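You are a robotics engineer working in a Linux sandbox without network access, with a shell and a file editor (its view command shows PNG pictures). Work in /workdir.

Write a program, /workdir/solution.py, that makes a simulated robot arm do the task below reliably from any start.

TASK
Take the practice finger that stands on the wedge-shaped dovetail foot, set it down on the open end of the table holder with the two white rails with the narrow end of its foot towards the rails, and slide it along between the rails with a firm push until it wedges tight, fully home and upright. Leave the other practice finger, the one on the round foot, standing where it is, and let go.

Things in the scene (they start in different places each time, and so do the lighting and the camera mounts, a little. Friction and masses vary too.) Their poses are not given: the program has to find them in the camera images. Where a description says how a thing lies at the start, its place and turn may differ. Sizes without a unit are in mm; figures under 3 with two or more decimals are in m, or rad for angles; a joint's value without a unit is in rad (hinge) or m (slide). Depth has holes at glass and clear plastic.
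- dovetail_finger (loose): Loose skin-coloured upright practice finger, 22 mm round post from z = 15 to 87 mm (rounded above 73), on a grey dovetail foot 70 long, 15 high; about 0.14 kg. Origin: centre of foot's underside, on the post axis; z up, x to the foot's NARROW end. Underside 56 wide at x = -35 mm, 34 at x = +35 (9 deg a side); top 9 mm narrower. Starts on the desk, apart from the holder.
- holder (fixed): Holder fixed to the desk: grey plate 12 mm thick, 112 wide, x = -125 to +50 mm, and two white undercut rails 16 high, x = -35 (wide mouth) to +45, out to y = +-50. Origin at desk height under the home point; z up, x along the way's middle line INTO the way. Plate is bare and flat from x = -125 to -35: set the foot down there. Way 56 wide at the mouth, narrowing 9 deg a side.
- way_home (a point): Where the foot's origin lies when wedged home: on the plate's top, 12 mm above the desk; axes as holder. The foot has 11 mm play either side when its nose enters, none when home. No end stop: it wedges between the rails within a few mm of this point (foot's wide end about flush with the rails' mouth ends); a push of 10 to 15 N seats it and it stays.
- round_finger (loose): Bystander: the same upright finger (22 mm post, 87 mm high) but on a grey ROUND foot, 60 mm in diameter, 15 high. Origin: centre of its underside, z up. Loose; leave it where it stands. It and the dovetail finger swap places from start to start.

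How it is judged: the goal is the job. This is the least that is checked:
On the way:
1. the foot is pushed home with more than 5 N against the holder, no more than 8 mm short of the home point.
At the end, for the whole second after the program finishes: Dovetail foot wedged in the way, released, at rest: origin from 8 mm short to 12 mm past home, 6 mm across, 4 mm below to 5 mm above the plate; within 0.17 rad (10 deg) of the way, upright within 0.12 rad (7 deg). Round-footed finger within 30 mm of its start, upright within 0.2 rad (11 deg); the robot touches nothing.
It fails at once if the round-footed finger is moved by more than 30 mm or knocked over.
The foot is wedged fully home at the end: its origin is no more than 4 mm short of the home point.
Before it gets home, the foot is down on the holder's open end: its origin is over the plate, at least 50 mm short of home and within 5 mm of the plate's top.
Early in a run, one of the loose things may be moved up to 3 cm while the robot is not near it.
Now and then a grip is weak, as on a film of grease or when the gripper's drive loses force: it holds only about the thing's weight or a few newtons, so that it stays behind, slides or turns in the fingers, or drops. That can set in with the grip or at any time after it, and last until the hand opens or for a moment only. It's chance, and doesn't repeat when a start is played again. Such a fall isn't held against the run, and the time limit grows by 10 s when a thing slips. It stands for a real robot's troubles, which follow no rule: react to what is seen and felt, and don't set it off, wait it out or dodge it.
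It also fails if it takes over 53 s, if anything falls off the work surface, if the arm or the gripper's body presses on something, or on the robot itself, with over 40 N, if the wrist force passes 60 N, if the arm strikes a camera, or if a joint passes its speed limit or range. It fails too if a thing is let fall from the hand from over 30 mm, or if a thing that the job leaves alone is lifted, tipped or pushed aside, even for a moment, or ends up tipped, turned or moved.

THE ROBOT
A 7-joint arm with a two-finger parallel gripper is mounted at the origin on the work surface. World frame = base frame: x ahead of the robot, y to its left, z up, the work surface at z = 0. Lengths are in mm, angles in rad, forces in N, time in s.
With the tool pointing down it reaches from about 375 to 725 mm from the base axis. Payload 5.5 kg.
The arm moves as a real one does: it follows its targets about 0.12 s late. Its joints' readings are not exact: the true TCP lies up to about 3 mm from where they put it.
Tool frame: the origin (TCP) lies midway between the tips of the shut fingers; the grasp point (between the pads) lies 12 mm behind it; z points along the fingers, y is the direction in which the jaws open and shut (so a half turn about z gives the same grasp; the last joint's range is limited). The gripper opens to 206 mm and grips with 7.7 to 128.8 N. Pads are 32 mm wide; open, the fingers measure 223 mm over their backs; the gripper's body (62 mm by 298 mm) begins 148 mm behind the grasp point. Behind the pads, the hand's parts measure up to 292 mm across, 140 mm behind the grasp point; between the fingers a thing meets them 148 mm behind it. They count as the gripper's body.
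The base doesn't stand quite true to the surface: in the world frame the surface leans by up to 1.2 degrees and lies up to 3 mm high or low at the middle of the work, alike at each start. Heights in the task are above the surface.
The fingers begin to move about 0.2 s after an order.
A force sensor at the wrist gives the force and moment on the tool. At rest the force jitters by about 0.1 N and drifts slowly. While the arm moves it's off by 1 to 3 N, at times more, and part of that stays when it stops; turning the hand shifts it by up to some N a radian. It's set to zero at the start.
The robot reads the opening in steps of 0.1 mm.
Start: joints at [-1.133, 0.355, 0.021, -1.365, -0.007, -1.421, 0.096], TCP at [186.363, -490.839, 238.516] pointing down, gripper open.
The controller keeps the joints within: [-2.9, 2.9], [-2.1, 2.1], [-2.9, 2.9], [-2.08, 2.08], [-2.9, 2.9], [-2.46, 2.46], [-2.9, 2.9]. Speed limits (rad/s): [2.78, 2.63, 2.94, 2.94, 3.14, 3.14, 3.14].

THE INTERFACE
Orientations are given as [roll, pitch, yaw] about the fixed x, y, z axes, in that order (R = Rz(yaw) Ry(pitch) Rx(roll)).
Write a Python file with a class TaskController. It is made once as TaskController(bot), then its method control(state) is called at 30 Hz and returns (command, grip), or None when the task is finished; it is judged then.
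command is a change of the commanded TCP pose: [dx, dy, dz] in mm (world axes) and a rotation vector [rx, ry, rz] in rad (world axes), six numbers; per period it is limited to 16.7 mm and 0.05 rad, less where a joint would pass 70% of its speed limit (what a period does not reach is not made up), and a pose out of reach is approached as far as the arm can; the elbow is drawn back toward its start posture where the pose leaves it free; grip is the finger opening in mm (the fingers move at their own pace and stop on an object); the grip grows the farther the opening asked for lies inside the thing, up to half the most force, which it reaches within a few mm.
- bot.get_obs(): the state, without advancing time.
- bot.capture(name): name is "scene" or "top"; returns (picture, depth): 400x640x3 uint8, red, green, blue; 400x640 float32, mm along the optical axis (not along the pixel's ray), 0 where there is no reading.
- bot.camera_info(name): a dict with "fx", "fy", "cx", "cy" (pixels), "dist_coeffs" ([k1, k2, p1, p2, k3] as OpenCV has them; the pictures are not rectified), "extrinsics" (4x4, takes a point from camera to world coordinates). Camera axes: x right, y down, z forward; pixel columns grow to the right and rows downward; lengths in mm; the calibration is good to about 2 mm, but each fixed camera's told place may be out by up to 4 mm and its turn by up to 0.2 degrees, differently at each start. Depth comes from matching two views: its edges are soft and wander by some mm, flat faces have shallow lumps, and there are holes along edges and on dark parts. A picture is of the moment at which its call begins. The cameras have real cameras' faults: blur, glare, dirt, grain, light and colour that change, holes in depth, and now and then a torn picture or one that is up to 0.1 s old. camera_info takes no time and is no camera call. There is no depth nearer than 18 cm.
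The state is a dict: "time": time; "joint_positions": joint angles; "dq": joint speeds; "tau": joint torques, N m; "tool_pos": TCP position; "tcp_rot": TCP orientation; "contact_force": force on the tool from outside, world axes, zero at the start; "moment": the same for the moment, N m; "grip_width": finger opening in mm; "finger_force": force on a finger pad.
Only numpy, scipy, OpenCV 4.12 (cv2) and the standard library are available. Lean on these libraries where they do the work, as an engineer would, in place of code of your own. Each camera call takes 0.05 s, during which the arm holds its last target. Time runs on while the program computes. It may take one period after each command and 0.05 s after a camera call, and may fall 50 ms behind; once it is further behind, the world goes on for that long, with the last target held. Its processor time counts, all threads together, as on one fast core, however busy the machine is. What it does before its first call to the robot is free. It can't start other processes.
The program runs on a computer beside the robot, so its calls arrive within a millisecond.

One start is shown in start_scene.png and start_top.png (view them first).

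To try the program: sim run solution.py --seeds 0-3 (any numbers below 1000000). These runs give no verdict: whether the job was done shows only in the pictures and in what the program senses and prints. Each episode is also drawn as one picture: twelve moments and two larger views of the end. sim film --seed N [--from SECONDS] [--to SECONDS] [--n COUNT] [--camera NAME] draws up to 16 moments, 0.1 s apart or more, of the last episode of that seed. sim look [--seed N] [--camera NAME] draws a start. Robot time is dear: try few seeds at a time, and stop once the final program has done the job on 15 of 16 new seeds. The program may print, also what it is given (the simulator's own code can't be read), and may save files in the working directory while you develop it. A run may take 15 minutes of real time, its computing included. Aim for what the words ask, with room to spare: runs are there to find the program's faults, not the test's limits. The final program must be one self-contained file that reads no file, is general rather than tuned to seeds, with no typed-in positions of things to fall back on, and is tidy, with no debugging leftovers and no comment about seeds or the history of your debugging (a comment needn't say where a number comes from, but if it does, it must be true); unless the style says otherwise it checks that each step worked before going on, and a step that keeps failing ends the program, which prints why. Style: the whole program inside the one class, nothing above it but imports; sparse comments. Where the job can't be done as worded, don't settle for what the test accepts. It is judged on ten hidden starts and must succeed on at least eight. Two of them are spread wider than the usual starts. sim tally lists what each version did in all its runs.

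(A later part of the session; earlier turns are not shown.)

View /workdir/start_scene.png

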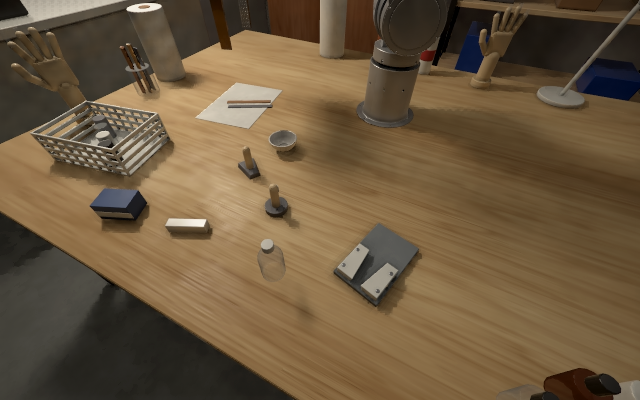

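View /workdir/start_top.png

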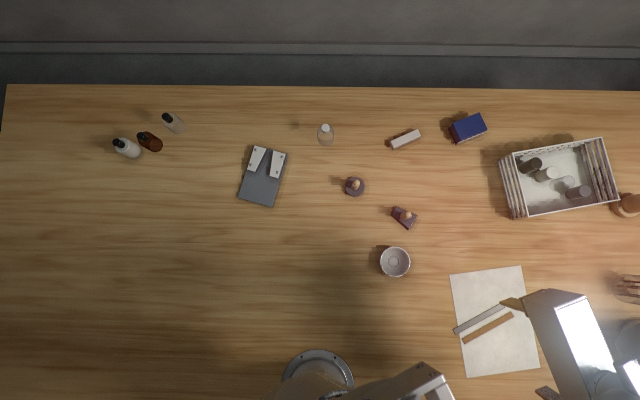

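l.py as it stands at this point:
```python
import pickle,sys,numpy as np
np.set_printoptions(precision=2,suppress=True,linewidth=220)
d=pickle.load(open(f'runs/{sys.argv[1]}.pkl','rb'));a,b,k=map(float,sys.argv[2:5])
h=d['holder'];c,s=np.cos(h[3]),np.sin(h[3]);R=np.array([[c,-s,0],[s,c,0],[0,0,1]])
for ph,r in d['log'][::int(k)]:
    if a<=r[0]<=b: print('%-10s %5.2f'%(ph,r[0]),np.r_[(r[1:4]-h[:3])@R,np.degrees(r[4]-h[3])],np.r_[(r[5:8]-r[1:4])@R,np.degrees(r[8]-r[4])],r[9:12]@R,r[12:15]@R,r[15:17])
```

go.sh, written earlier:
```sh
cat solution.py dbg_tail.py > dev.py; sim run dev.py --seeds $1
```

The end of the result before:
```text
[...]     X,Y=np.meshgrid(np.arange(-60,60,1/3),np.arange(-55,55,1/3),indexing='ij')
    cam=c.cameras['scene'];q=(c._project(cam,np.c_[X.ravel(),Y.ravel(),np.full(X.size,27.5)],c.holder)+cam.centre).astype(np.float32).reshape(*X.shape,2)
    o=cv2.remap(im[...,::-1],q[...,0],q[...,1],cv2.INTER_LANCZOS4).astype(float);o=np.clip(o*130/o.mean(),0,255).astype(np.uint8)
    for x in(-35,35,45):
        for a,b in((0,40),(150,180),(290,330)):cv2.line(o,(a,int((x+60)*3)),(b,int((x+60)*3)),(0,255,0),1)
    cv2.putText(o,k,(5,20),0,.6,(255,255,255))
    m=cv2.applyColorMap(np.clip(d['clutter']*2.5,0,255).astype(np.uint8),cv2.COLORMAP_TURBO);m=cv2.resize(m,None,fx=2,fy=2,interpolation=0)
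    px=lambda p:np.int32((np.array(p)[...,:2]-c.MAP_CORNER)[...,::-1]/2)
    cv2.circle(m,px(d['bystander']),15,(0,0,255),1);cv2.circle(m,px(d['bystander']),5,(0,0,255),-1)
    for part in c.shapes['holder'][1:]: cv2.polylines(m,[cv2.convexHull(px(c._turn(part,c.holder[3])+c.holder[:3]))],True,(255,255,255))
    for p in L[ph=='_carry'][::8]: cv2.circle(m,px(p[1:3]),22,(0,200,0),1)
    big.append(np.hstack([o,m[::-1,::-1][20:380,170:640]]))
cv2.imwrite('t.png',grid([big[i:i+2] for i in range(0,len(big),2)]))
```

```bash
cd /workdir && sim film --seed 409 --from 6.5 --to 11.5 --n 16; sim film --seed 409 --from 32 --to 39 --n 16; sh go.sh 409 2>&1 | grep -v "printed"
```

```text
picture: /workdir/pics/part_5_409.png
picture: /workdir/pics/part_6_409.png
seed 409: ran (31.95 s, 0.48 s of it while the program computed)
  peaks (forces smoothed over 0.04 s; joint_speed as a share of its limit): {'wrist_N': 37.07, 'joint_speed': 0.29}
          holder d [-8.3  -2.21  0.   -0.  ] 0.11
          holder d [-1.26 -2.11  0.    0.01] 0.10
          finger 0.13 round 0.37
          finger 0.37 round 0.09
      holder [572.16 230.38   0.     0.27] foot [ 520.76 -270.8     0.      1.74] round [ 536.39 -127.57]
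      [0.0] _move
          finger 0.11 round 0.35
      foot [ 520.05 -271.99    0.      1.71] rel [-182.33 -471.01    0.      1.45] round [ 535.3  -128.16] 0
      [3.6] _pick
          finger 0.11 round 0.33
      foot [ 520.42 -272.03    0.      1.73] rel [-181.99 -471.14    0.      1.46] round [ 535.69 -128.5 ] 0
          dovetail d [ 0.18  0.77  0.   -0.04] 0.12
      [7.2] _carry
          dovetail d [ 2.88 -5.61  0.    0.04] 0.19
      held [  3.77   0.   -27.42   0.01] shift [ 5.51  0.8  -0.07] w 21.0 ff 64.4
      path h 24.0 len 576
          dovetail d [-5.03  0.32  0.    0.04] 0.14
      held [ -1.27   0.   -27.42   0.01] shift [-0.06  0.24  0.  ] w 21.0 ff 64.4
          dovetail d [0.32 0.46 0.   0.01] 0.07
      held [ -1.27   0.   -27.42   0.01] shift [0. 0. 0.] w 21.0 ff 64.4
      [13.6] _land
      [16.2] _push_home
      pushed rel [ 4.08 -2.44 11.8  -0.04] F [-13.86   0.56  14.1 ] [-1.08  3.54  0.01] ff 64.4
      [21.8] _let_go
          post d [-7.82  3.09  0.    0.  ] 0.09
      foot [567.46 230.07  12.     0.27] rel [-4.62  0.94 12.    0.  ] round [ 535.61 -127.88] 0
      [23.6] _pick
          post d [-4.58  1.94  0.    0.  ] 0.07
      foot [567.9  230.04  12.     0.27] rel [-4.21  0.8  12.    0.  ] round [ 535.24 -128.35] 0
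      [27.1] _push_home
      pushed rel [-3.88 -2.37 11.81  0.  ] F [-15.32  -2.34  15.46] [-1.84  3.88  0.02] ff 64.4
      [28.7] _let_go
          post d [-6.71  2.55  0.    0.  ] 0.07
      foot [568.05 230.14  12.     0.27] rel [-4.03  0.85 12.    0.  ] round [ 535.45 -128.42] 0
    Stopped: the foot is tight, but looks 4.0 mm short of home.
      [30.5] 
    KEY 383.81 end 30.5
seed 409 drawn, picture: /workdir/pics/film_122_409.png
1 run
```

```bash
cd /workdir && python3 l.py 383.81 15.5 30 3; python3 rep.py 383.81
```

View /workdir/t.png

```text
_land      15.58 [-83.72  -0.42  40.65  -0.82] [-0.01  0.41 -0.96 -0.  ] [ 1.42  0.31 -1.53] [-0.04  0.01 -0.04] [21.02 64.4 ]
_land      15.68 [-83.72  -0.42  40.25  -0.82] [-0.01  0.4  -0.96 -0.  ] [ 1.39  0.24 -1.35] [-0.04 -0.   -0.04] [21.02 64.4 ]
_land      15.78 [-83.71  -0.42  39.86  -0.82] [-0.02  0.41 -0.96 -0.  ] [ 1.4   0.2  -1.44] [-0.05  0.   -0.04] [21.02 64.4 ]
_land      15.88 [-83.71  -0.42  39.47  -0.82] [-0.02  0.4  -0.96 -0.  ] [ 1.15  0.02 -1.48] [-0.05  0.01 -0.04] [21.02 64.4 ]
_land      15.98 [-83.71  -0.41  39.15  -0.82] [-0.03  0.04  0.3   0.  ] [-0.17  1.84 12.52] [ 0.31  0.48 -0.03] [21.02 64.4 ]
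_land      16.08 [-83.62  -0.44  39.12  -0.81] [-0.12  0.06  0.33 -0.01] [-2.76  2.92 20.58] [ 0.64  1.21 -0.04] [21.02 64.4 ]
_push_home 16.18 [-83.51  -0.51  39.08  -0.81] [ 0.53  0.2   0.46 -0.01] [-4.3   3.89 28.36] [ 0.87  1.62 -0.02] [21.02 64.4 ]
_push_home 16.28 [-83.37  -0.58  39.05  -0.81] [ 2.45  0.47  0.8  -0.01] [-5.58  4.23 35.55] [ 1.04  2.07 -0.02] [21.02 64.4 ]
_push_home 16.38 [-82.59  -0.78  39.13  -0.81] [ 4.01  0.78  0.99 -0.01] [-0.84  0.24  8.63] [-0.03  0.7  -0.05] [21.02 64.4 ]
_push_home 16.48 [-80.57  -0.87  39.14  -0.82] [5.21 0.86 1.2  0.  ] [-1.11  0.17  8.24] [-0.14  0.78 -0.04] [21.02 64.4 ]
_push_home 16.58 [-77.64  -0.81  39.18  -0.83] [5.81 0.8  1.2  0.01] [1.06 0.37 1.14] [-0.1   0.24 -0.03] [21.02 64.4 ]
_push_home 16.68 [-74.15  -0.62  39.44  -0.82] [6.22 0.61 0.85 0.  ] [ 1.31  0.51 -1.06] [-0.05  0.03 -0.03] [21.02 64.4 ]
_push_home 16.78 [-69.62  -0.45  39.92  -0.82] [ 5.52  0.44  0.27 -0.  ] [ 1.29  0.01 -1.53] [-0.06  0.   -0.05] [21.02 64.4 ]
_push_home 16.88 [-65.24  -0.4   40.22  -0.82] [ 5.07  0.39 -0.13  0.  ] [ 1.43  0.57 -1.41] [-0.05 -0.02 -0.03] [21.02 64.4 ]
_push_home 16.98 [-61.48  -0.46  40.26  -0.83] [ 5.2   0.45 -0.24  0.01] [ 1.36  0.49 -1.17] [-0.04 -0.   -0.02] [21.02 64.4 ]
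_push_home 17.08 [-57.77  -0.47  40.22  -0.83] [ 5.27  0.47 -0.31  0.01] [ 1.08  0.23 -1.6 ] [-0.05 -0.   -0.02] [21.02 64.4 ]
_push_home 17.18 [-53.91  -0.43  40.22  -0.82] [ 5.24  0.43 -0.41  0.  ] [ 1.3  -0.1  -1.69] [-0.04  0.01 -0.03] [21.02 64.4 ]
_push_home 17.28 [-50.11  -0.42  40.2   -0.82] [ 5.36  0.41 -0.48  0.  ] [ 1.38  0.26 -1.45] [-0.04  0.01 -0.02] [21.02 64.4 ]
_push_home 17.38 [-46.26  -0.41  40.13  -0.82] [ 5.38  0.41 -0.52 -0.  ] [ 1.39  0.51 -1.84] [-0.05  0.01 -0.02] [21.02 64.4 ]
_push_home 17.48 [-42.32  -0.4   40.06  -0.82] [ 5.32  0.39 -0.55 -0.  ] [ 1.66  0.04 -1.89] [-0.05  0.01 -0.04] [21.02 64.4 ]
_push_home 17.58 [-38.43  -0.4   39.96  -0.82] [ 5.09  0.39 -0.54 -0.  ] [ 2.08  0.48 -1.24] [-0.05  0.   -0.03] [21.02 64.4 ]
_push_home 17.68 [-34.65  -0.39  39.85  -0.82] [ 4.55  0.39 -0.52 -0.  ] [ 1.49  0.47 -1.46] [-0.06  0.   -0.03] [21.02 64.4 ]
_push_home 17.78 [-31.18  -0.4   39.75  -0.82] [ 3.99  0.39 -0.53  0.  ] [ 1.18  0.45 -1.85] [-0.03 -0.03 -0.02] [21.02 64.4 ]
_push_home 17.88 [-28.19  -0.41  39.64  -0.82] [ 3.73  0.41 -0.51  0.  ] [ 1.86  0.59 -0.96] [-0.05 -0.02 -0.03] [21.02 64.4 ]
_push_home 17.98 [-25.54  -0.43  39.53  -0.82] [ 3.55  0.43 -0.5   0.  ] [ 1.65  0.43 -1.47] [-0.04 -0.01 -0.04] [21.02 64.4 ]
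_push_home 18.08 [-22.98  -0.42  39.47  -0.82] [ 3.23  0.41 -0.55 -0.  ] [ 1.68  0.67 -1.64] [-0.04 -0.   -0.02] [21.02 64.4 ]
_push_home 18.18 [-20.59  -0.39  39.39  -0.82] [ 2.83  0.39 -0.56 -0.  ] [ 1.18  0.33 -1.49] [-0.05 -0.02 -0.03] [21.02 64.4 ]
_push_home 18.28 [-18.5   -0.39  39.28  -0.82] [ 2.56  0.39 -0.55 -0.  ] [ 1.49  0.64 -1.68] [-0.06  0.01 -0.03] [21.02 64.4 ]
_push_home 18.38 [-16.66  -0.41  39.2   -0.82] [ 2.37  0.41 -0.53 -0.  ] [0.52 0.25 1.33] [-0.06  0.17 -0.04] [21.02 64.4 ]
_push_home 18.48 [-14.9   -0.44  39.2   -0.82] [ 2.06  0.44 -0.57 -0.  ] [0.87 0.23 0.72] [-0.17  0.17 -0.04] [21.02 64.4 ]
_push_home 18.58 [-13.48  -0.62  39.18  -0.82] [ 1.9   0.62 -0.53  0.  ] [-0.24 -0.29  2.7 ] [-0.36  0.41 -0.06] [21.02 64.4 ]
_push_home 18.68 [-12.21  -0.78  39.18  -0.83] [ 1.73  0.77 -0.5   0.01] [-0.88 -1.15  3.15] [-0.61  0.58 -0.07] [21.02 64.4 ]
_push_home 18.78 [-11.14  -0.91  39.18  -0.84] [ 1.63  0.84 -0.43 -0.01] [-1.29 -2.07  3.89] [-0.87  0.75 -0.09] [21.02 64.4 ]
_push_home 18.88 [-10.2   -1.02  39.18  -0.86] [ 1.57  0.83 -0.35 -0.05] [-1.69 -2.94  4.21] [-1.12  0.87 -0.11] [21.02 64.4 ]
_push_home 18.98 [-9.32 -1.12 39.19 -0.91] [ 1.55  0.76 -0.31 -0.06] [-1.96 -3.76  3.2 ] [-1.32  0.92 -0.11] [21.02 64.4 ]
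_push_home 19.08 [-8.47 -1.23 39.19 -0.97] [ 1.57  0.7  -0.29 -0.09] [-1.35 -3.67  2.22] [-1.37  0.94 -0.12] [21.02 64.4 ]
_push_home 19.18 [-7.6  -1.34 39.19 -1.04] [ 1.59  0.65 -0.28 -0.1 ] [-1.28 -3.38  1.78] [-1.36  0.9  -0.13] [21.02 64.4 ]
_push_home 19.28 [-6.69 -1.45 39.19 -1.12] [ 1.56  0.59 -0.29 -0.1 ] [-1.62 -3.88  1.45] [-1.39  0.88 -0.13] [21.02 64.4 ]
_push_home 19.38 [-5.75 -1.56 39.2  -1.2 ] [ 1.51  0.52 -0.32 -0.1 ] [-1.66 -3.6   0.9 ] [-1.41  0.9  -0.11] [21.02 64.4 ]
_push_home 19.48 [-4.8  -1.68 39.2  -1.27] [ 1.45  0.45 -0.33 -0.1 ] [-1.53 -3.79  1.16] [-1.41  0.91 -0.12] [21.02 64.4 ]
_push_home 19.58 [-3.87 -1.8  39.2  -1.35] [ 1.38  0.41 -0.35 -0.1 ] [-1.81 -3.26  1.48] [-1.38  0.87 -0.12] [21.02 64.4 ]
_push_home 19.68 [-2.95 -1.91 39.19 -1.42] [ 1.33  0.36 -0.36 -0.09] [-1.71 -3.45  0.8 ] [-1.4   0.86 -0.12] [21.02 64.4 ]
_push_home 19.78 [-2.04 -2.03 39.19 -1.49] [ 1.31  0.31 -0.38 -0.1 ] [-1.71 -3.66  1.1 ] [-1.41  0.88 -0.11] [21.02 64.4 ]
_push_home 19.88 [-1.13 -2.15 39.2  -1.57] [ 1.27  0.25 -0.41 -0.11] [-1.49 -3.65  1.1 ] [-1.4   0.88 -0.12] [21.02 64.4 ]
_push_home 19.98 [-0.21 -2.27 39.19 -1.64] [ 1.24  0.17 -0.43 -0.11] [-1.51 -3.91  0.91] [-1.37  0.85 -0.13] [21.02 64.4 ]
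_push_home 20.08 [ 0.73 -2.38 39.2  -1.72] [ 1.2   0.09 -0.45 -0.12] [-1.13 -4.05  1.29] [-1.29  0.83 -0.12] [21.02 64.4 ]
_push_home 20.18 [ 1.52 -2.44 39.19 -1.81] [ 1.27  0.02 -0.41 -0.16] [-2.41 -2.75  3.75] [-1.02  1.21 -0.19] [21.02 64.4 ]
_push_home 20.28 [ 2.19 -2.46 39.2  -1.93] [ 1.36 -0.05 -0.35 -0.27] [-3.58 -2.14  4.4 ] [-0.85  1.5  -0.24] [21.02 64.4 ]
_push_home 20.38 [ 2.88 -2.48 39.21 -2.13] [ 1.38 -0.11 -0.29 -0.34] [-3.58 -1.85  3.63] [-0.77  1.45 -0.25] [21.02 64.4 ]
_push_home 20.48 [ 3.64 -2.49 39.21 -2.37] [ 1.39 -0.14 -0.27 -0.33] [-3.03 -1.49  2.13] [-0.74  1.33 -0.22] [21.02 64.4 ]
_push_home 20.58 [ 4.4  -2.51 39.22 -2.61] [ 1.37 -0.15 -0.28 -0.32] [-3.18 -0.84  1.2 ] [-0.58  1.36 -0.23] [21.02 64.4 ]
_push_home 20.68 [ 5.12 -2.52 39.22 -2.83] [ 1.35 -0.13 -0.27 -0.33] [-4.3  -0.35  2.65] [-0.41  1.64 -0.22] [21.02 64.4 ]
_push_home 20.78 [ 5.31 -2.51 39.22 -3.05] [ 1.61 -0.14 -0.16 -0.22] [-7.85  0.19  6.69] [-0.31  2.6  -0.07] [21.02 64.4 ]
_push_home 20.88 [ 5.33 -2.5  39.22 -3.17] [ 1.86 -0.15  0.   -0.04] [-9.82  0.12  7.16] [-0.31  3.08  0.06] [21.02 64.4 ]
_push_home 20.98 [ 5.35 -2.49 39.23 -3.17] [ 2.04 -0.16  0.12  0.04] [-10.13  -0.18   5.75] [-0.4   3.16  0.04] [21.02 64.4 ]
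_push_home 21.08 [ 5.34 -2.5  39.24 -3.14] [ 2.24 -0.15  0.21  0.04] [-10.35   0.12   4.56] [-0.42  3.15  0.01] [21.02 64.4 ]
_push_home 21.18 [ 5.34 -2.49 39.24 -3.11] [ 2.41 -0.16  0.24  0.03] [-10.43  -0.03   2.07] [-0.49  3.19  0.01] [21.02 64.4 ]
_push_home 21.28 [ 5.36 -2.49 39.25 -3.09] [ 2.56 -0.16  0.21  0.01] [-10.71  -0.24   0.5 ] [-0.49  3.22 -0.01] [21.02 64.4 ]
_push_home 21.38 [ 5.35 -2.49 39.25 -3.07] [ 2.68 -0.16  0.2  -0.01] [-11.59  -0.06   4.01] [-0.4   3.49 -0.02] [21.02 64.4 ]
_push_home 21.48 [ 5.35 -2.5  39.24 -3.05] [ 2.69 -0.16  0.32 -0.03] [-12.83   0.04   5.05] [-0.39  3.81 -0.02] [21.02 64.41]
_push_home 21.58 [ 5.36 -2.5  39.24 -3.04] [ 2.67 -0.15  0.45 -0.04] [-12.92   0.27   6.94] [-0.32  3.82 -0.01] [21.02 64.41]
_push_home 21.68 [ 5.35 -2.5  39.23 -3.04] [ 2.64 -0.15  0.68 -0.04] [-12.94   0.31   9.7 ] [-0.24  3.81 -0.01] [21.02 64.41]
_let_go    21.78 [ 5.35 -2.51 39.22 -3.04] [ 2.63 -0.14  0.87 -0.04] [-12.46   0.52  12.34] [-0.16  3.71 -0.02] [21.02 64.41]
_let_go    21.88 [ 5.35 -2.51 39.23 -3.04] [ 2.63 -0.15  0.86 -0.04] [-12.4    0.33   8.62] [-0.29  3.67 -0.01] [21.02 64.4 ]
_let_go    21.98 [ 5.35 -2.51 39.22 -3.04] [ 2.63 -0.15  0.87 -0.04] [-12.95   0.59  11.94] [-0.19  3.8  -0.02] [21.02 64.41]
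_let_go    22.08 [ 6.18 -2.57 39.53 -3.01] [ 1.79 -0.08  0.56 -0.06] [ 1.24  0.4  -0.09] [-0.02  0.03 -0.03] [36.9  0. ]
_let_go    22.18 [ 6.66 -2.77 39.73 -3.04] [ 1.32  0.12  0.37 -0.04] [1.22 0.15 0.01] [-0.06 -0.   -0.03] [54.68  0.  ]
_let_go    22.28 [ 6.73 -3.05 39.73 -3.06] [ 1.25  0.4   0.39 -0.02] [ 1.39 -0.01  0.11] [-0.05  0.01 -0.03] [57.62  0.  ]
_let_go    22.38 [ 7.25 -3.12 39.72 -3.07] [ 0.72  0.46  1.63 -0.  ] [1.67 0.19 0.11] [-0.03 -0.02 -0.03] [57.92  0.  ]
_let_go    22.48 [ 7.46 -3.1  39.7  -3.08] [ 0.52  0.44  7.33 -0.  ] [ 1.52 -0.09 -0.23] [-0.04 -0.01 -0.04] [58.06  0.  ]
_let_go    22.58 [ 8.   -2.91 41.46 -3.08] [-0.02  0.25 17.56 -0.  ] [ 2.06  0.4  -1.99] [-0.02 -0.1  -0.03] [58.06  0.  ]
_let_go    22.68 [ 6.33 -3.19 50.65 -3.07] [ 1.64  0.54 24.81 -0.01] [ 1.16 -0.18 -2.24] [-0.07  0.06 -0.03] [58.06  0.  ]
_let_go    22.78 [ 7.48 -3.08 67.33 -3.07] [ 0.5   0.42 25.77 -0.01] [ 1.99  0.61 -0.27] [-0.05  0.01 -0.03] [58.06  0.  ]
_let_go    22.88 [ 9.34 -2.81 86.39 -3.08] [-1.36  0.16 24.38 -0.  ] [ 2.32  0.22 -0.15] [-0.05 -0.01 -0.03] [58.06  0.  ]
_let_go    22.98 [  9.87  -2.74 104.75  -3.08] [-1.89  0.08 23.16  0.  ] [ 0.99  0.89 -0.56] [-0.06 -0.01 -0.02] [58.06  0.  ]
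_let_go    23.08 [  9.87  -2.74 122.23  -3.08] [-1.89  0.08 19.51  0.  ] [1.33 1.29 1.17] [-0.04  0.02 -0.03] [58.06  0.  ]
_let_go    23.18 [ 10.49  -2.63 138.05  -3.08] [-2.51 -0.02 11.45  0.  ] [1.16 0.71 1.08] [-0.05 -0.   -0.01] [58.06  0.  ]
_let_go    23.28 [ 11.23  -2.5  149.14  -3.09] [-3.25 -0.15  2.7   0.01] [2.32 0.48 1.56] [-0.05 -0.01 -0.03] [58.06  0.  ]
_let_go    23.38 [ 10.43  -2.65 153.06  -3.09] [-2.45 -0.   -1.06  0.01] [1.73 0.09 1.42] [-0.03 -0.02 -0.03] [58.06  0.  ]
_let_go    23.48 [  9.16  -2.88 153.08  -3.09] [-1.18  0.22 -1.08  0.01] [1.34 0.44 0.03] [-0.06  0.03 -0.02] [58.06  0.  ]
_pick      23.58 [  8.96  -2.91 153.07  -3.09] [-0.99  0.26 -1.08  0.01] [1.38 0.38 0.21] [-0.05  0.01 -0.01] [58.06  0.  ]
_pick      23.83 [  8.86  -2.85 153.03  -3.08] [-1.26  0.31 -1.89  0.09] [1.19 0.58 0.07] [-0.04  0.01 -0.03] [58.06  0.  ]
_pick      23.93 [  8.44  -2.94 152.73  -3.07] [-2.58  0.89 -5.45  0.51] [2.04 0.2  0.87] [-0.04 -0.06 -0.02] [58.06  0.  ]
_pick      24.03 [  5.45  -3.39 149.83  -2.85] [ -3.1    2.34 -10.33   1.14] [1.31 0.69 1.12] [-0.06  0.07 -0.02] [58.06  0.  ]
_pick      24.13 [  3.86  -3.32 142.91  -2.17] [ -5.35   3.36 -11.97   1.41] [1.91 0.41 0.62] [-0.03 -0.09 -0.04] [58.06  0.  ]
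_pick      24.23 [ -1.01  -3.   133.57  -1.25] [-2.85  3.72 -7.87  1.06] [1.77 0.41 0.46] [-0.1  -0.01 -0.03] [58.06  0.  ]
_pick      24.33 [ -6.06  -1.85 126.04  -0.41] [ 1.49  2.77 -1.93  0.4 ] [ 1.01 -0.38 -1.04] [-0.02  0.09 -0.04] [58.06  0.  ]
_pick      24.43 [ -6.96  -1.37 123.6   -0.04] [2.33 2.3  0.4  0.04] [ 0.78 -0.01 -0.28] [-0.05  0.06 -0.02] [58.06  0.  ]
_pick      24.53 [ -6.02  -0.53 123.65   0.03] [ 1.4   1.47  0.35 -0.03] [1.15 0.68 0.14] [-0.04 -0.01 -0.02] [58.06  0.  ]
_pick      24.63 [ -5.99  -0.15 123.63   0.03] [ 1.36  1.08  0.33 -0.03] [1.27 0.25 0.04] [-0.03 -0.   -0.04] [58.06  0.  ]
_pick      24.88 [ -5.09   0.29 124.14   0.01] [ 0.48  0.65 -1.59 -0.01] [1.35 0.02 0.  ] [-0.06 -0.   -0.02] [58.06  0.  ]
_pick      24.98 [ -4.12   0.54 124.23   0.01] [-0.47  0.38 -7.47 -0.01] [0.56 0.21 0.08] [-0.07  0.06 -0.02] [58.06  0.  ]
_pick      25.08 [ -0.4    1.27 123.91  -0.01] [ -4.14  -0.36 -17.33   0.01] [1.18 0.16 1.09] [-0.05 -0.02 -0.02] [58.06  0.  ]
_pick      25.18 [  1.31   1.48 117.8   -0.01] [ -5.79  -0.59 -22.78   0.01] [2.12 0.27 1.63] [-0.04 -0.03 -0.02] [58.06  0.  ]
_pick      25.28 [ -1.8    0.9  103.96  -0.01] [ -2.62  -0.03 -20.53   0.01] [ 1.   -0.28  0.4 ] [-0.05  0.04 -0.03] [58.06  0.  ]
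_pick      25.38 [-4.89  0.41 88.86  0.  ] [  0.52   0.44 -17.02  -0.  ] [ 0.85 -0.43 -0.18] [-0.04  0.05 -0.04] [58.06  0.  ]
_pick      25.48 [-5.2   0.37 76.1   0.01] [  0.89   0.46 -15.85  -0.01] [ 0.76 -0.08 -0.21] [-0.04 -0.   -0.03] [58.06  0.  ]
_pick      25.58 [-4.34  0.47 64.88  0.01] [  0.08   0.34 -15.6   -0.01] [1.28 0.39 0.21] [-0.04 -0.01 -0.03] [58.06  0.  ]
_pick      25.68 [-4.09  0.45 53.88  0.  ] [ -0.13   0.35 -12.08  -0.  ] [ 1.18 -0.04  0.13] [-0.04 -0.   -0.03] [58.06  0.  ]
_pick      25.78 [-4.95  0.27 44.29  0.  ] [ 0.74  0.52 -5.09 -0.  ] [ 1.21  0.12 -1.26] [-0.04 -0.01 -0.03] [58.06  0.  ]
_pick      25.88 [-5.61  0.17 39.19  0.  ] [ 1.41  0.63 -0.19 -0.  ] [ 1.25  0.5  -0.94] [-0.05  0.02 -0.01] [58.06  0.  ]
_pick      25.98 [-5.    0.26 38.63  0.01] [ 0.79  0.53  0.37 -0.01] [1.64 0.63 0.2 ] [-0.04  0.01 -0.03] [58.06  0.  ]
_pick      26.08 [-4.91  0.25 38.64  0.  ] [ 0.7   0.54  0.36 -0.  ] [1.53 0.33 0.55] [-0.04 -0.01 -0.04] [58.06  0.  ]
_pick      26.33 [-4.92  0.23 38.65  0.  ] [ 0.72  0.57  0.35 -0.  ] [1.76 0.37 0.63] [-0.04  0.   -0.05] [58.06  0.  ]
_pick      26.43 [-4.96  0.27 38.66  0.  ] [ 0.75  0.53  0.34 -0.  ] [1.54 0.51 0.49] [-0.04  0.   -0.03] [58.06  0.  ]
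_pick      26.53 [-4.99  0.23 38.67  0.  ] [ 0.79  0.56  0.33 -0.  ] [1.67 0.44 0.74] [-0.04 -0.01 -0.04] [58.06  0.  ]
_pick      26.63 [-5.02  0.22 38.69  0.  ] [ 0.81  0.58  0.31 -0.  ] [1.53 0.37 0.43] [-0.04  0.   -0.03] [56.3  0. ]
_pick      26.73 [-5.06  0.23 38.7   0.  ] [ 0.85  0.57  0.3  -0.  ] [1.52 0.48 0.59] [-0.05 -0.   -0.02] [46.75  0.  ]
_pick      26.83 [-5.09  0.23 38.7   0.  ] [ 0.88  0.57  0.3  -0.  ] [1.32 0.35 0.59] [-0.03  0.01 -0.03] [35.87  0.  ]
_pick      26.93 [-5.1  -0.37 38.79 -0.03] [0.9  1.16 0.21 0.03] [  0.01 -26.47   8.74] [-7.86  0.35 -0.25] [24.7  13.31]
_pick      27.03 [-5.09 -2.28 38.98 -0.14] [0.88 3.08 0.02 0.14] [ 1.95 -6.98 -7.11] [-2.34  0.03 -0.06] [21.02 64.34]
_push_home 27.13 [-5.09 -2.27 38.98 -0.14] [ 1.65  2.78 -0.17  0.13] [ 1.92 -7.46 -6.92] [-2.45  0.06 -0.07] [21.02 64.34]
_push_home 27.23 [-5.06 -2.27 39.01 -0.12] [ 2.63  2.34 -0.49  0.09] [ -2.47  -7.9  -10.89] [-2.67  1.34 -0.09] [21.02 64.34]
_push_home 27.33 [-4.93 -2.26 39.01 -0.11] [ 2.71  1.82 -0.79  0.04] [-12.29  -9.34  -7.78] [-3.04  4.25 -0.1 ] [21.02 64.34]
_push_home 27.43 [-4.83 -2.25 38.95 -0.1 ] [ 2.4   1.25 -0.89 -0.05] [-15.78  -9.68  -1.75] [-3.12  5.21 -0.12] [21.02 64.34]
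_push_home 27.53 [-4.83 -2.25 38.94 -0.09] [ 2.1   0.69 -0.96 -0.1 ] [-16.17  -9.51   0.39] [-3.09  5.25 -0.1 ] [21.02 64.35]
_push_home 27.63 [-4.83 -2.26 38.94 -0.09] [ 1.8   0.14 -1.03 -0.15] [-16.06  -9.59   0.28] [-3.11  5.26 -0.11] [21.02 64.35]
_push_home 27.73 [-4.84 -2.26 38.94 -0.08] [ 1.54 -0.41 -1.11 -0.23] [-15.03  -9.06  -0.79] [-3.    4.93 -0.09] [21.02 64.34]
_push_home 27.83 [-4.86 -2.26 38.96 -0.12] [ 1.7  -0.85 -1.34 -0.2 ] [-8.93 -6.92 -5.63] [-2.46  3.25 -0.06] [21.02 64.34]
_push_home 27.93 [-4.87 -2.26 38.96 -0.11] [ 2.09 -1.23 -1.62 -0.24] [-7.24 -6.77 -6.91] [-2.4   2.82 -0.09] [21.02 64.34]
_push_home 28.03 [-4.88 -2.26 38.96 -0.09] [ 2.5  -1.62 -1.9  -0.32] [-7.34 -6.83 -6.96] [-2.42  2.83 -0.11] [21.02 64.34]
_push_home 28.13 [-4.87 -2.29 38.87 -0.09] [ 2.87 -2.01 -1.92 -0.36] [-7.11 -7.71  4.27] [-2.5   2.58 -0.08] [21.02 64.35]
_push_home 28.23 [-4.75 -2.34 38.82 -0.1 ] [ 2.74 -2.31 -1.65 -0.35] [-16.84  -6.03  13.45] [-1.8   5.14 -0.  ] [21.02 64.36]
_push_home 28.33 [-4.73 -2.33 38.81 -0.1 ] [ 2.17 -2.66 -1.34 -0.36] [-18.67  -5.76  15.15] [-1.85  5.67 -0.02] [21.02 64.35]
_push_home 28.43 [-4.74 -2.33 38.81 -0.08] [ 1.79 -2.96 -1.04 -0.37] [-16.36  -5.    13.15] [-1.63  5.04 -0.03] [21.02 64.35]
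_push_home 28.53 [-4.76 -2.35 38.81 -0.08] [ 1.61 -3.17 -0.75 -0.38] [-14.2   -3.44  12.46] [-1.2   4.45 -0.02] [21.02 64.35]
_push_home 28.63 [-4.77 -2.36 38.79 -0.08] [ 1.51 -3.29 -0.44 -0.37] [-13.83  -2.27  14.23] [-0.88  4.27 -0.01] [21.02 64.35]
_let_go    28.73 [-4.76 -2.36 38.79 -0.07] [ 1.47 -3.33 -0.34 -0.38] [-13.47  -2.03  14.85] [-0.78  4.19  0.  ] [21.02 64.35]
_let_go    28.83 [-4.77 -2.37 38.79 -0.06] [ 1.48 -3.32 -0.34 -0.38] [-13.54  -2.08  15.16] [-0.82  4.15 -0.02] [21.02 64.35]
_let_go    28.93 [-4.43 -2.23 38.82 -0.06] [ 1.14 -3.46 -0.37 -0.39] [1.68 0.29 0.96] [-0.02 -0.02 -0.03] [23.96  0.  ]
_let_go    29.03 [-3.97 -2.28 38.81 -0.07] [ 0.68 -3.41 -0.35 -0.38] [1.41 0.49 0.26] [ 0.01  0.01 -0.03] [44.69  0.  ]
_let_go    29.13 [-3.86 -3.38 38.82 -0.17] [ 0.56 -2.3  -0.36 -0.27] [ 1.5   0.27 -0.37] [-0.04  0.01 -0.02] [56.3  0. ]
_let_go    29.23 [-3.7  -4.78 38.83 -0.3 ] [ 0.41 -0.91 -0.21 -0.14] [1.88 0.37 0.36] [-0.05  0.   -0.03] [57.77  0.  ]
_let_go    29.33 [-3.59 -5.79 38.84 -0.4 ] [ 0.29  0.1   2.15 -0.05] [1.59 0.28 0.14] [-0.06 -0.   -0.03] [57.92  0.  ]
_let_go    29.43 [-2.83 -6.19 39.2  -0.45] [-0.46  0.5   9.66  0.01] [ 0.83  0.2  -0.11] [-0.06  0.06 -0.03] [58.06  0.  ]
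_let_go    29.53 [-2.95 -6.78 42.81 -0.5 ] [-0.34  1.09 20.08  0.05] [ 1.77  0.07 -2.06] [-0.03 -0.01 -0.04] [58.06  0.  ]
_let_go    29.63 [-4.48 -8.19 54.48 -0.58] [ 1.19  2.5  25.81  0.14] [ 1.16 -0.05 -2.11] [-0.06  0.06 -0.03] [58.06  0.  ]
_let_go    29.73 [-3.21 -8.96 72.5  -0.67] [-0.08  3.27 25.71  0.23] [ 1.46  0.3  -0.3 ] [-0.09 -0.   -0.03] [58.06  0.  ]
_let_go    29.83 [-1.96 -8.26 91.64 -0.66] [-1.33  2.57 24.47  0.22] [ 1.05  0.57 -0.29] [-0.05 -0.01 -0.03] [58.06  0.  ]
_let_go    29.93 [ -1.77  -7.33 109.9   -0.62] [-1.52  1.64 22.9   0.17] [1.59 0.65 0.24] [-0.03  0.   -0.03] [58.06  0.  ]
383.81 {'_move': np.float64(4.1), '_pick': np.float64(30.0), '_carry': np.float64(5.6), '_land': np.float64(26.5), '_push_home': np.float64(39.6), '_let_go': np.float64(20.5), '': np.float64(1.8)} q7 -2.06 0.26 track 1.2
```

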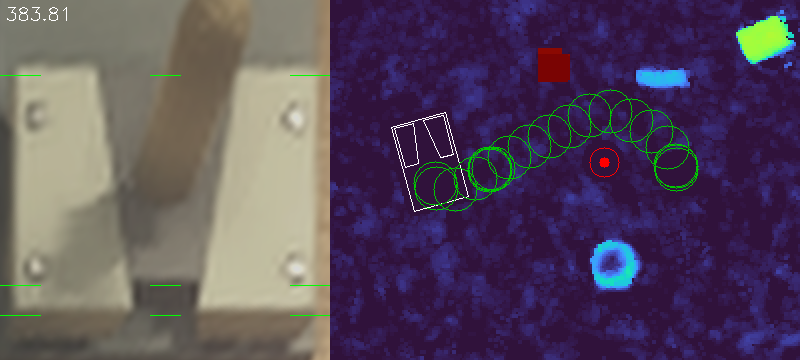

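```bash
cd /workdir && python3 - <<'E'
import cv2,numpy as np
fs=[f'pics/film_113_{s}.png' for s in range(400,408)]+[f'pics/film_121_{s}.png' for s in range(408,416)]
for n,group in enumerate((fs[:8],fs[8:])):
    tiles=[]
    for f in group:
        im=cv2.imread(f)
        a=cv2.resize(im[0:225,0:300],(500,375),interpolation=cv2.INTER_CUBIC)
        b=cv2.resize(im[675:1125,600:1200],(500,375),interpolation=cv2.INTER_AREA)
        t=np.hstack([a,b])[40:340].copy();cv2.putText(t,f[-7:-4],(10,285),0,.9,(255,255,255),2);tiles.append(t)
    cv2.imwrite(f'end{n}.png',np.vstack([np.hstack(tiles[i:i+2]) for i in range(0,8,2)]))
E
md5sum solution.py; sim tally | tail -30; python3 -m pyflakes solution.py 2>&1 | head; awk 'length>120' solution.py | wc -l; grep -n "open(\|pickle\|seed" solution.py
```

View /workdir/end0.png

View /workdir/end1.png

View /workdir/pics/part_5_409.png

```text
c225a226f41978a57384095604791e90  solution.py
versions 1-7: 31 runs
version 8, grab.py: 40 runs, on seeds 100-129; peak wrist force 0 N, highest fall 0 mm, largest shift of a thing to be left alone 0 mm
version 9, dev.py: 4 runs, on seeds 109,111,123,125; peak wrist force 20 N, highest fall 0 mm, largest shift of a thing to be left alone 6 mm
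version 10, dev.py: 1 runs, on seeds 125; peak wrist force 15 N, highest fall 0 mm, largest shift of a thing to be left alone 0 mm
version 11, dev.py: 5 runs, on seeds 2,4-6,8; peak wrist force 22 N, highest fall 8 mm, largest shift of a thing to be left alone 0 mm
version 12, solution.py: 8 runs, on seeds 200-207; peak wrist force 22 N, highest fall 0 mm, largest shift of a thing to be left alone 0 mm
version 13, dev.py: 1 runs, on seeds 203; peak wrist force 0 N, highest fall 0 mm, largest shift of a thing to be left alone 0 mm
version 14, dev.py: 1 runs, on seeds 203; peak wrist force 4 N, highest fall 0 mm, largest shift of a thing to be left alone 0 mm
version 15, dev.py: 1 runs, on seeds 203; peak wrist force 15 N, highest fall 0 mm, largest shift of a thing to be left alone 0 mm
version 16, solution.py: 8 runs, on seeds 300-307; peak wrist force 31 N, highest fall 0 mm, largest shift of a thing to be left alone 0 mm
version 17, dev.py: 3 runs, on seeds 302,304,307; peak wrist force 24 N, highest fall 0 mm, largest shift of a thing to be left alone 0 mm
version 18, dev.py: 3 runs, on seeds 125,302,409; peak wrist force 37 N, highest fall 0 mm, largest shift of a thing to be left alone 0 mm
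version 19, solution.py as it stands: 16 runs, on seeds 400-415; peak wrist force 44 N, highest fall 0 mm, largest shift of a thing to be left alone 0 mm
0
```

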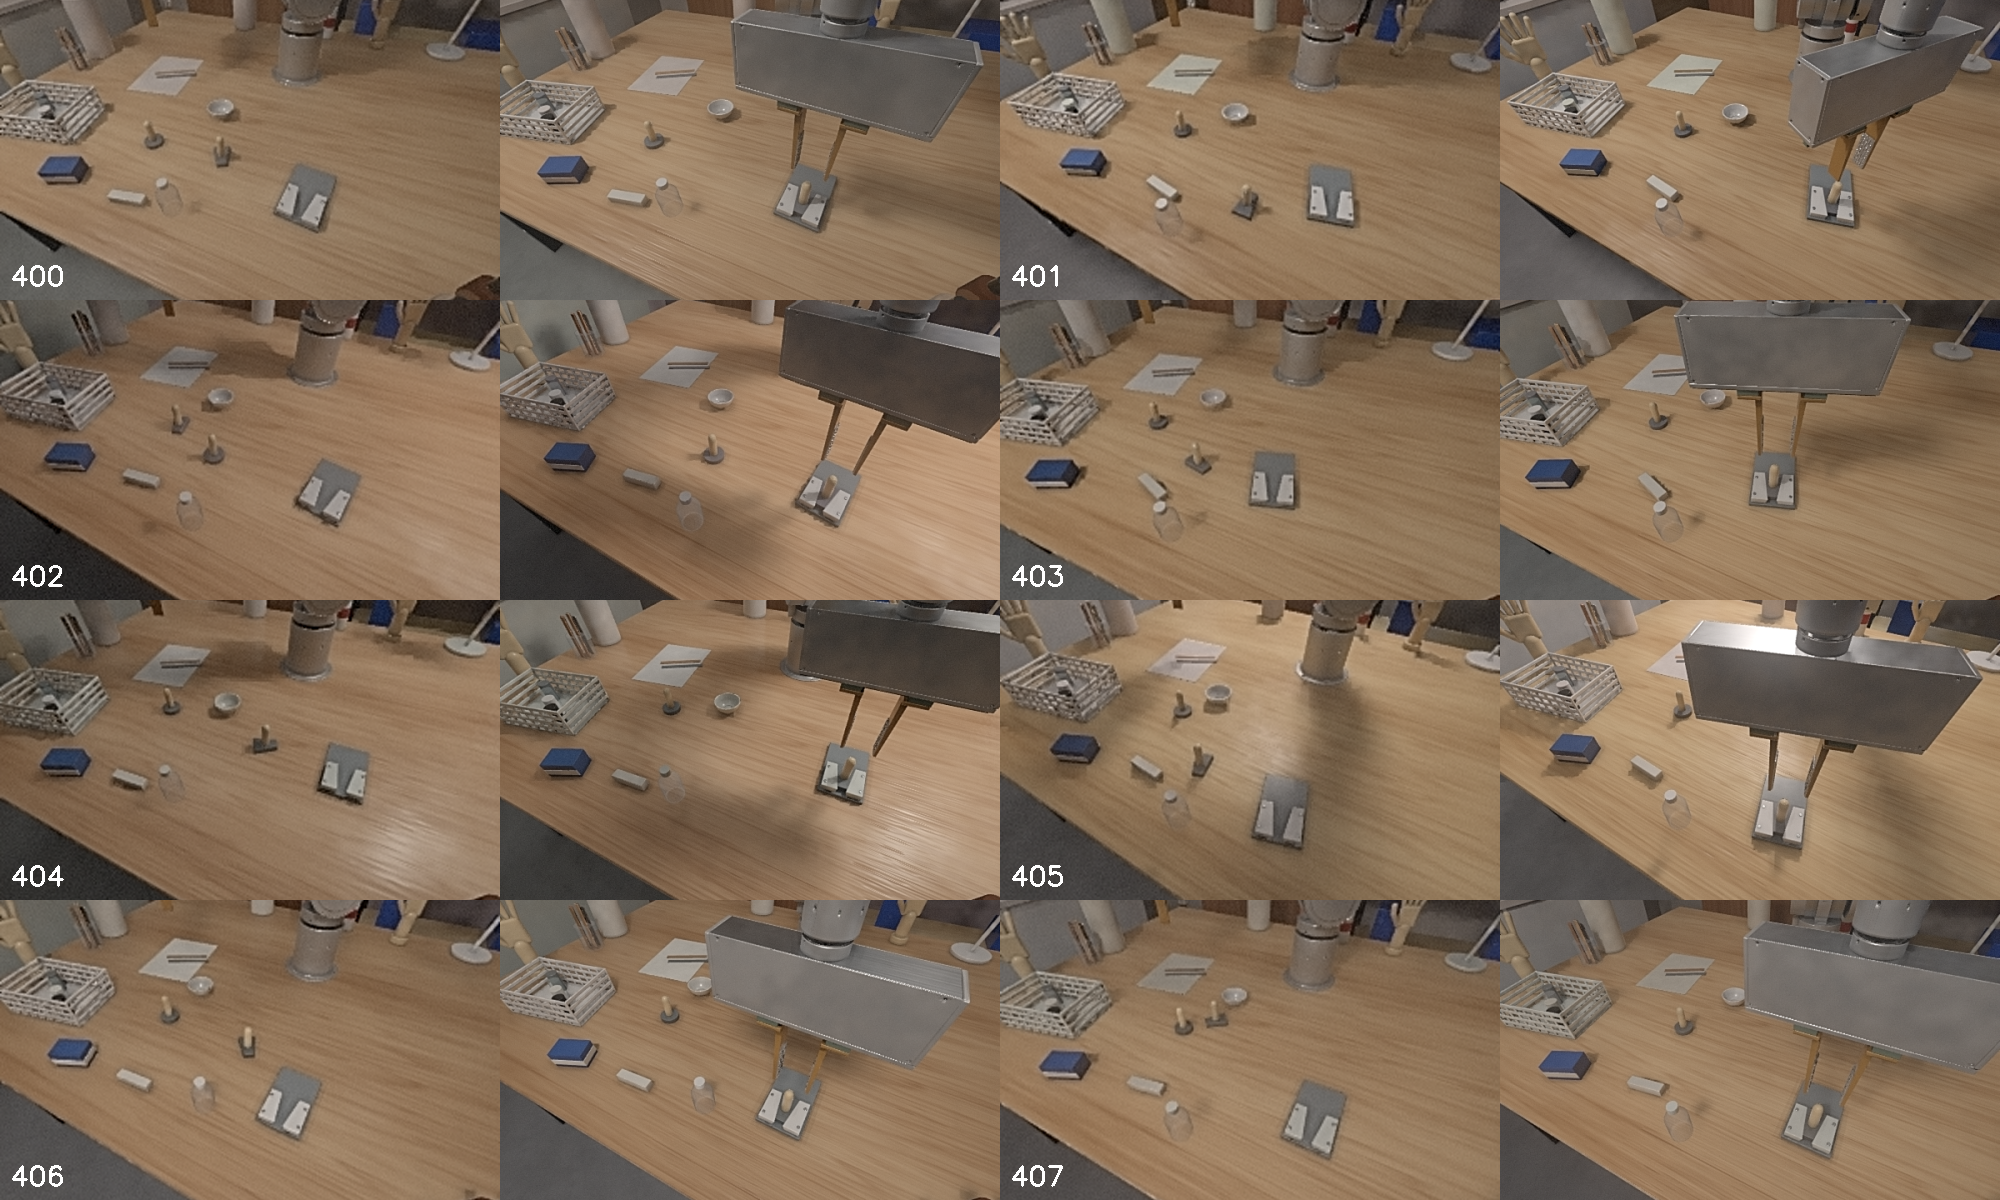

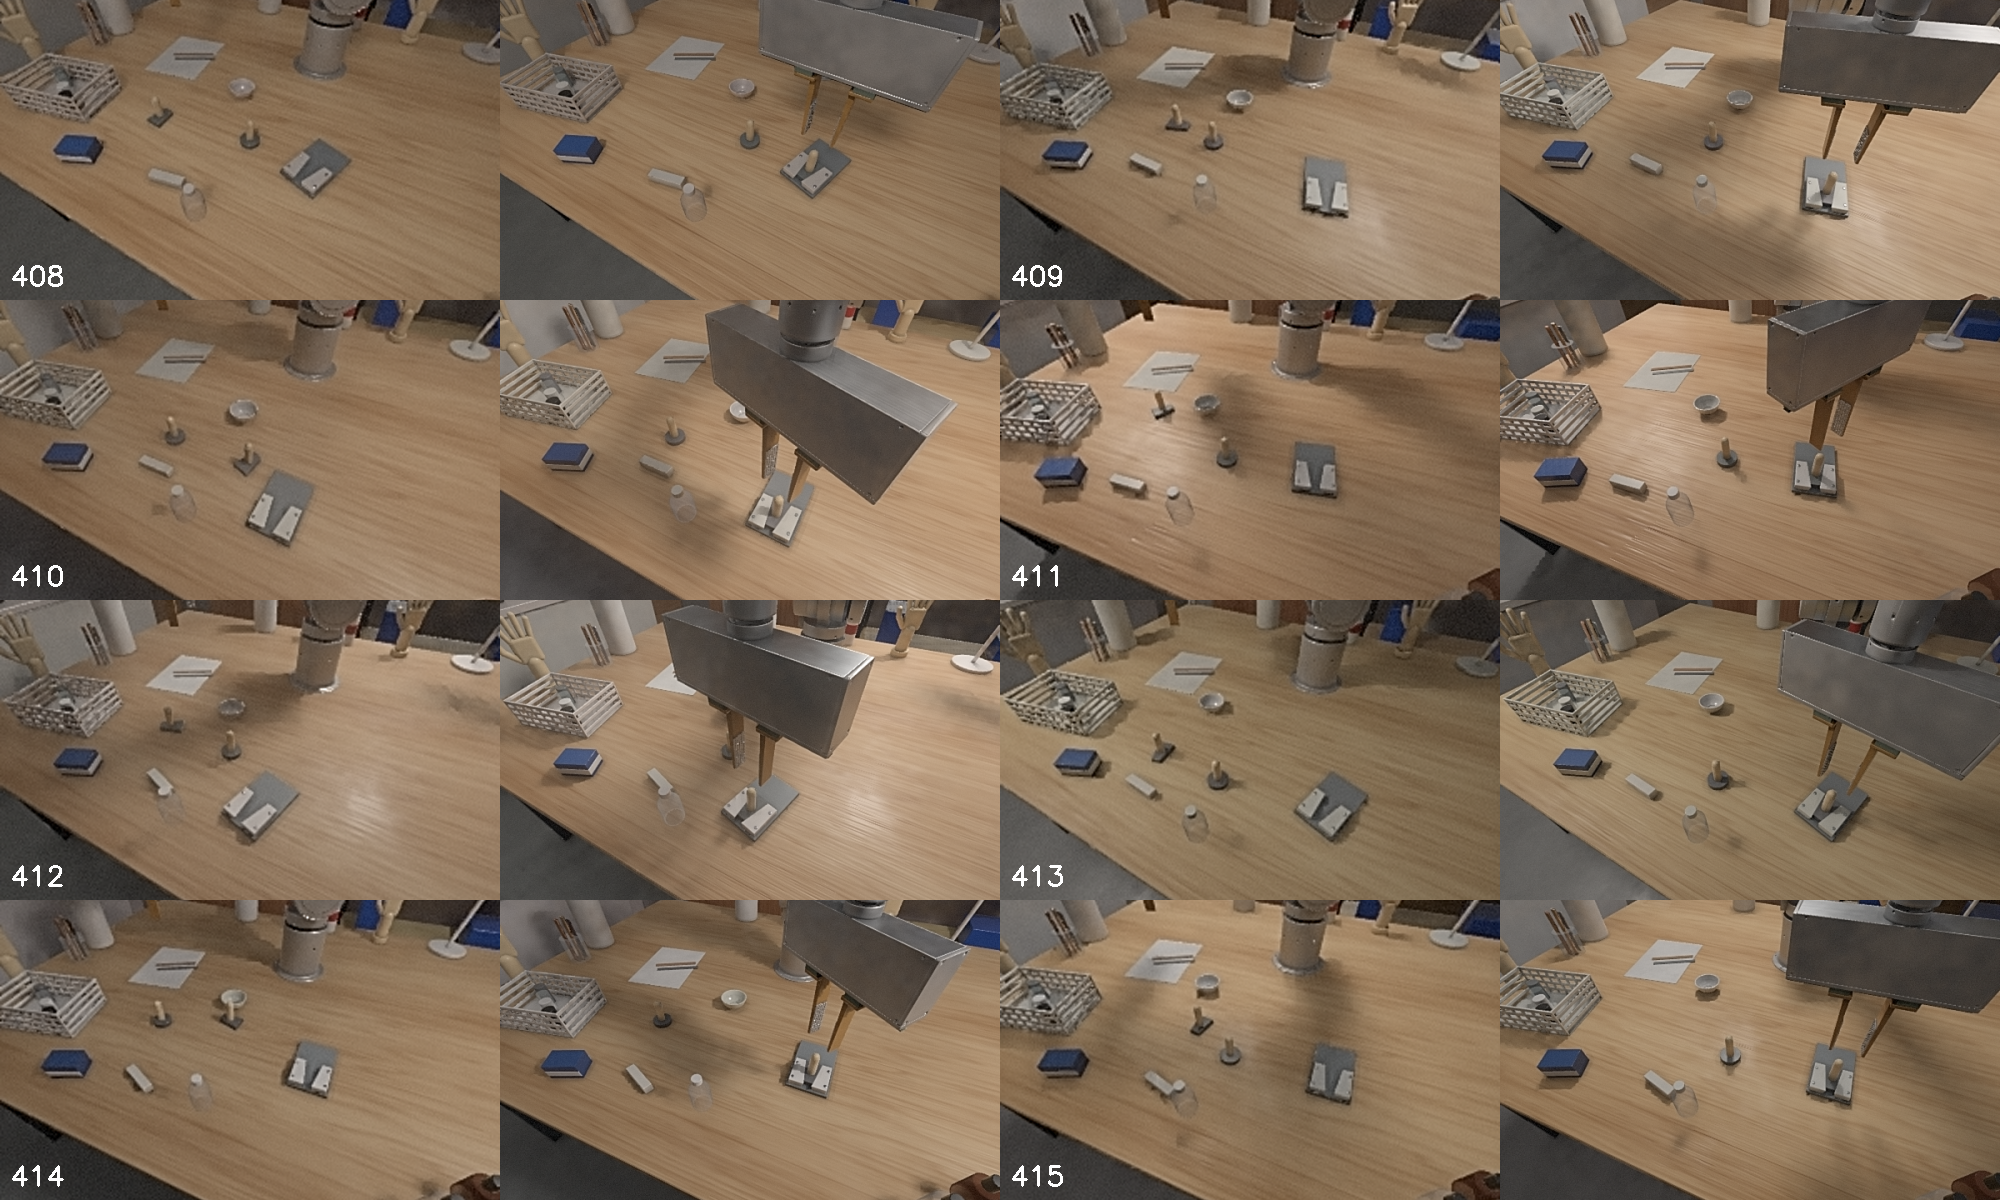

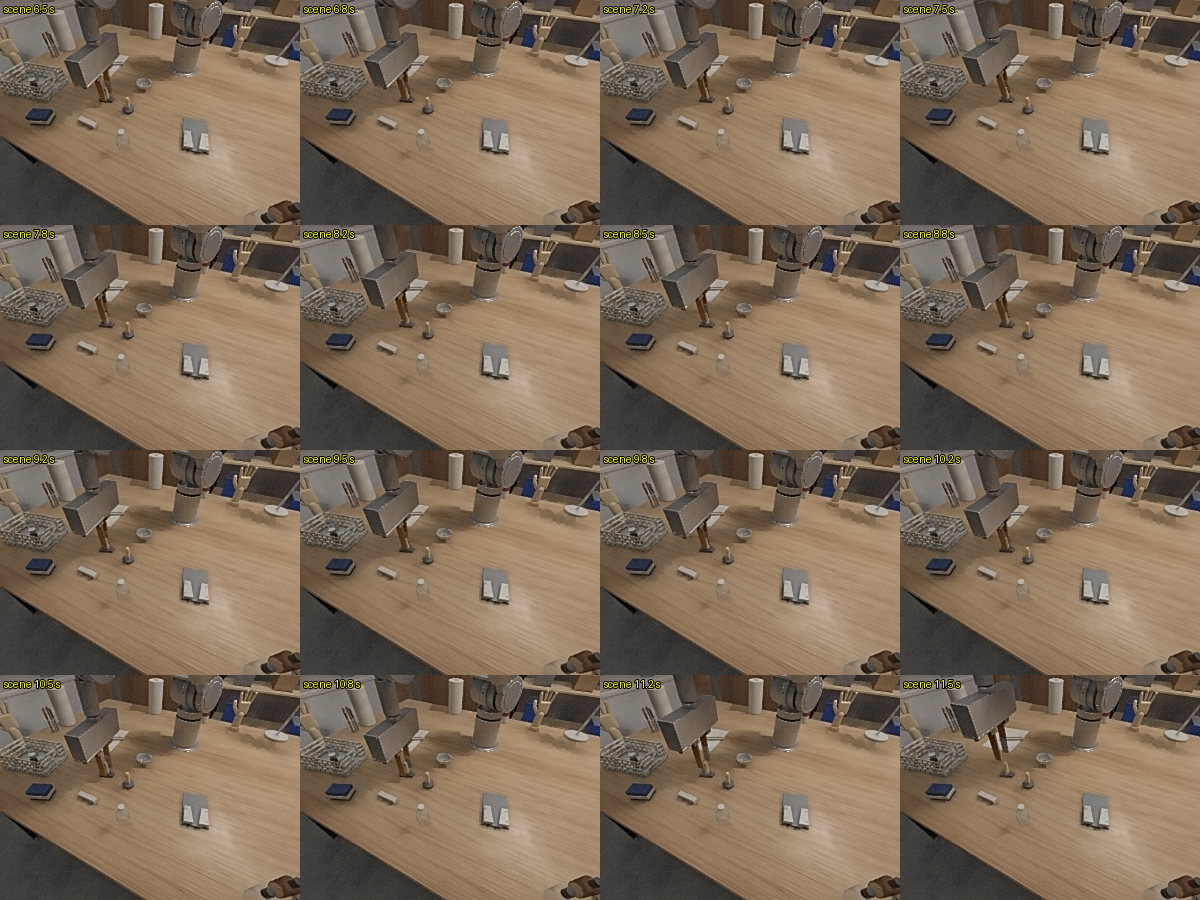

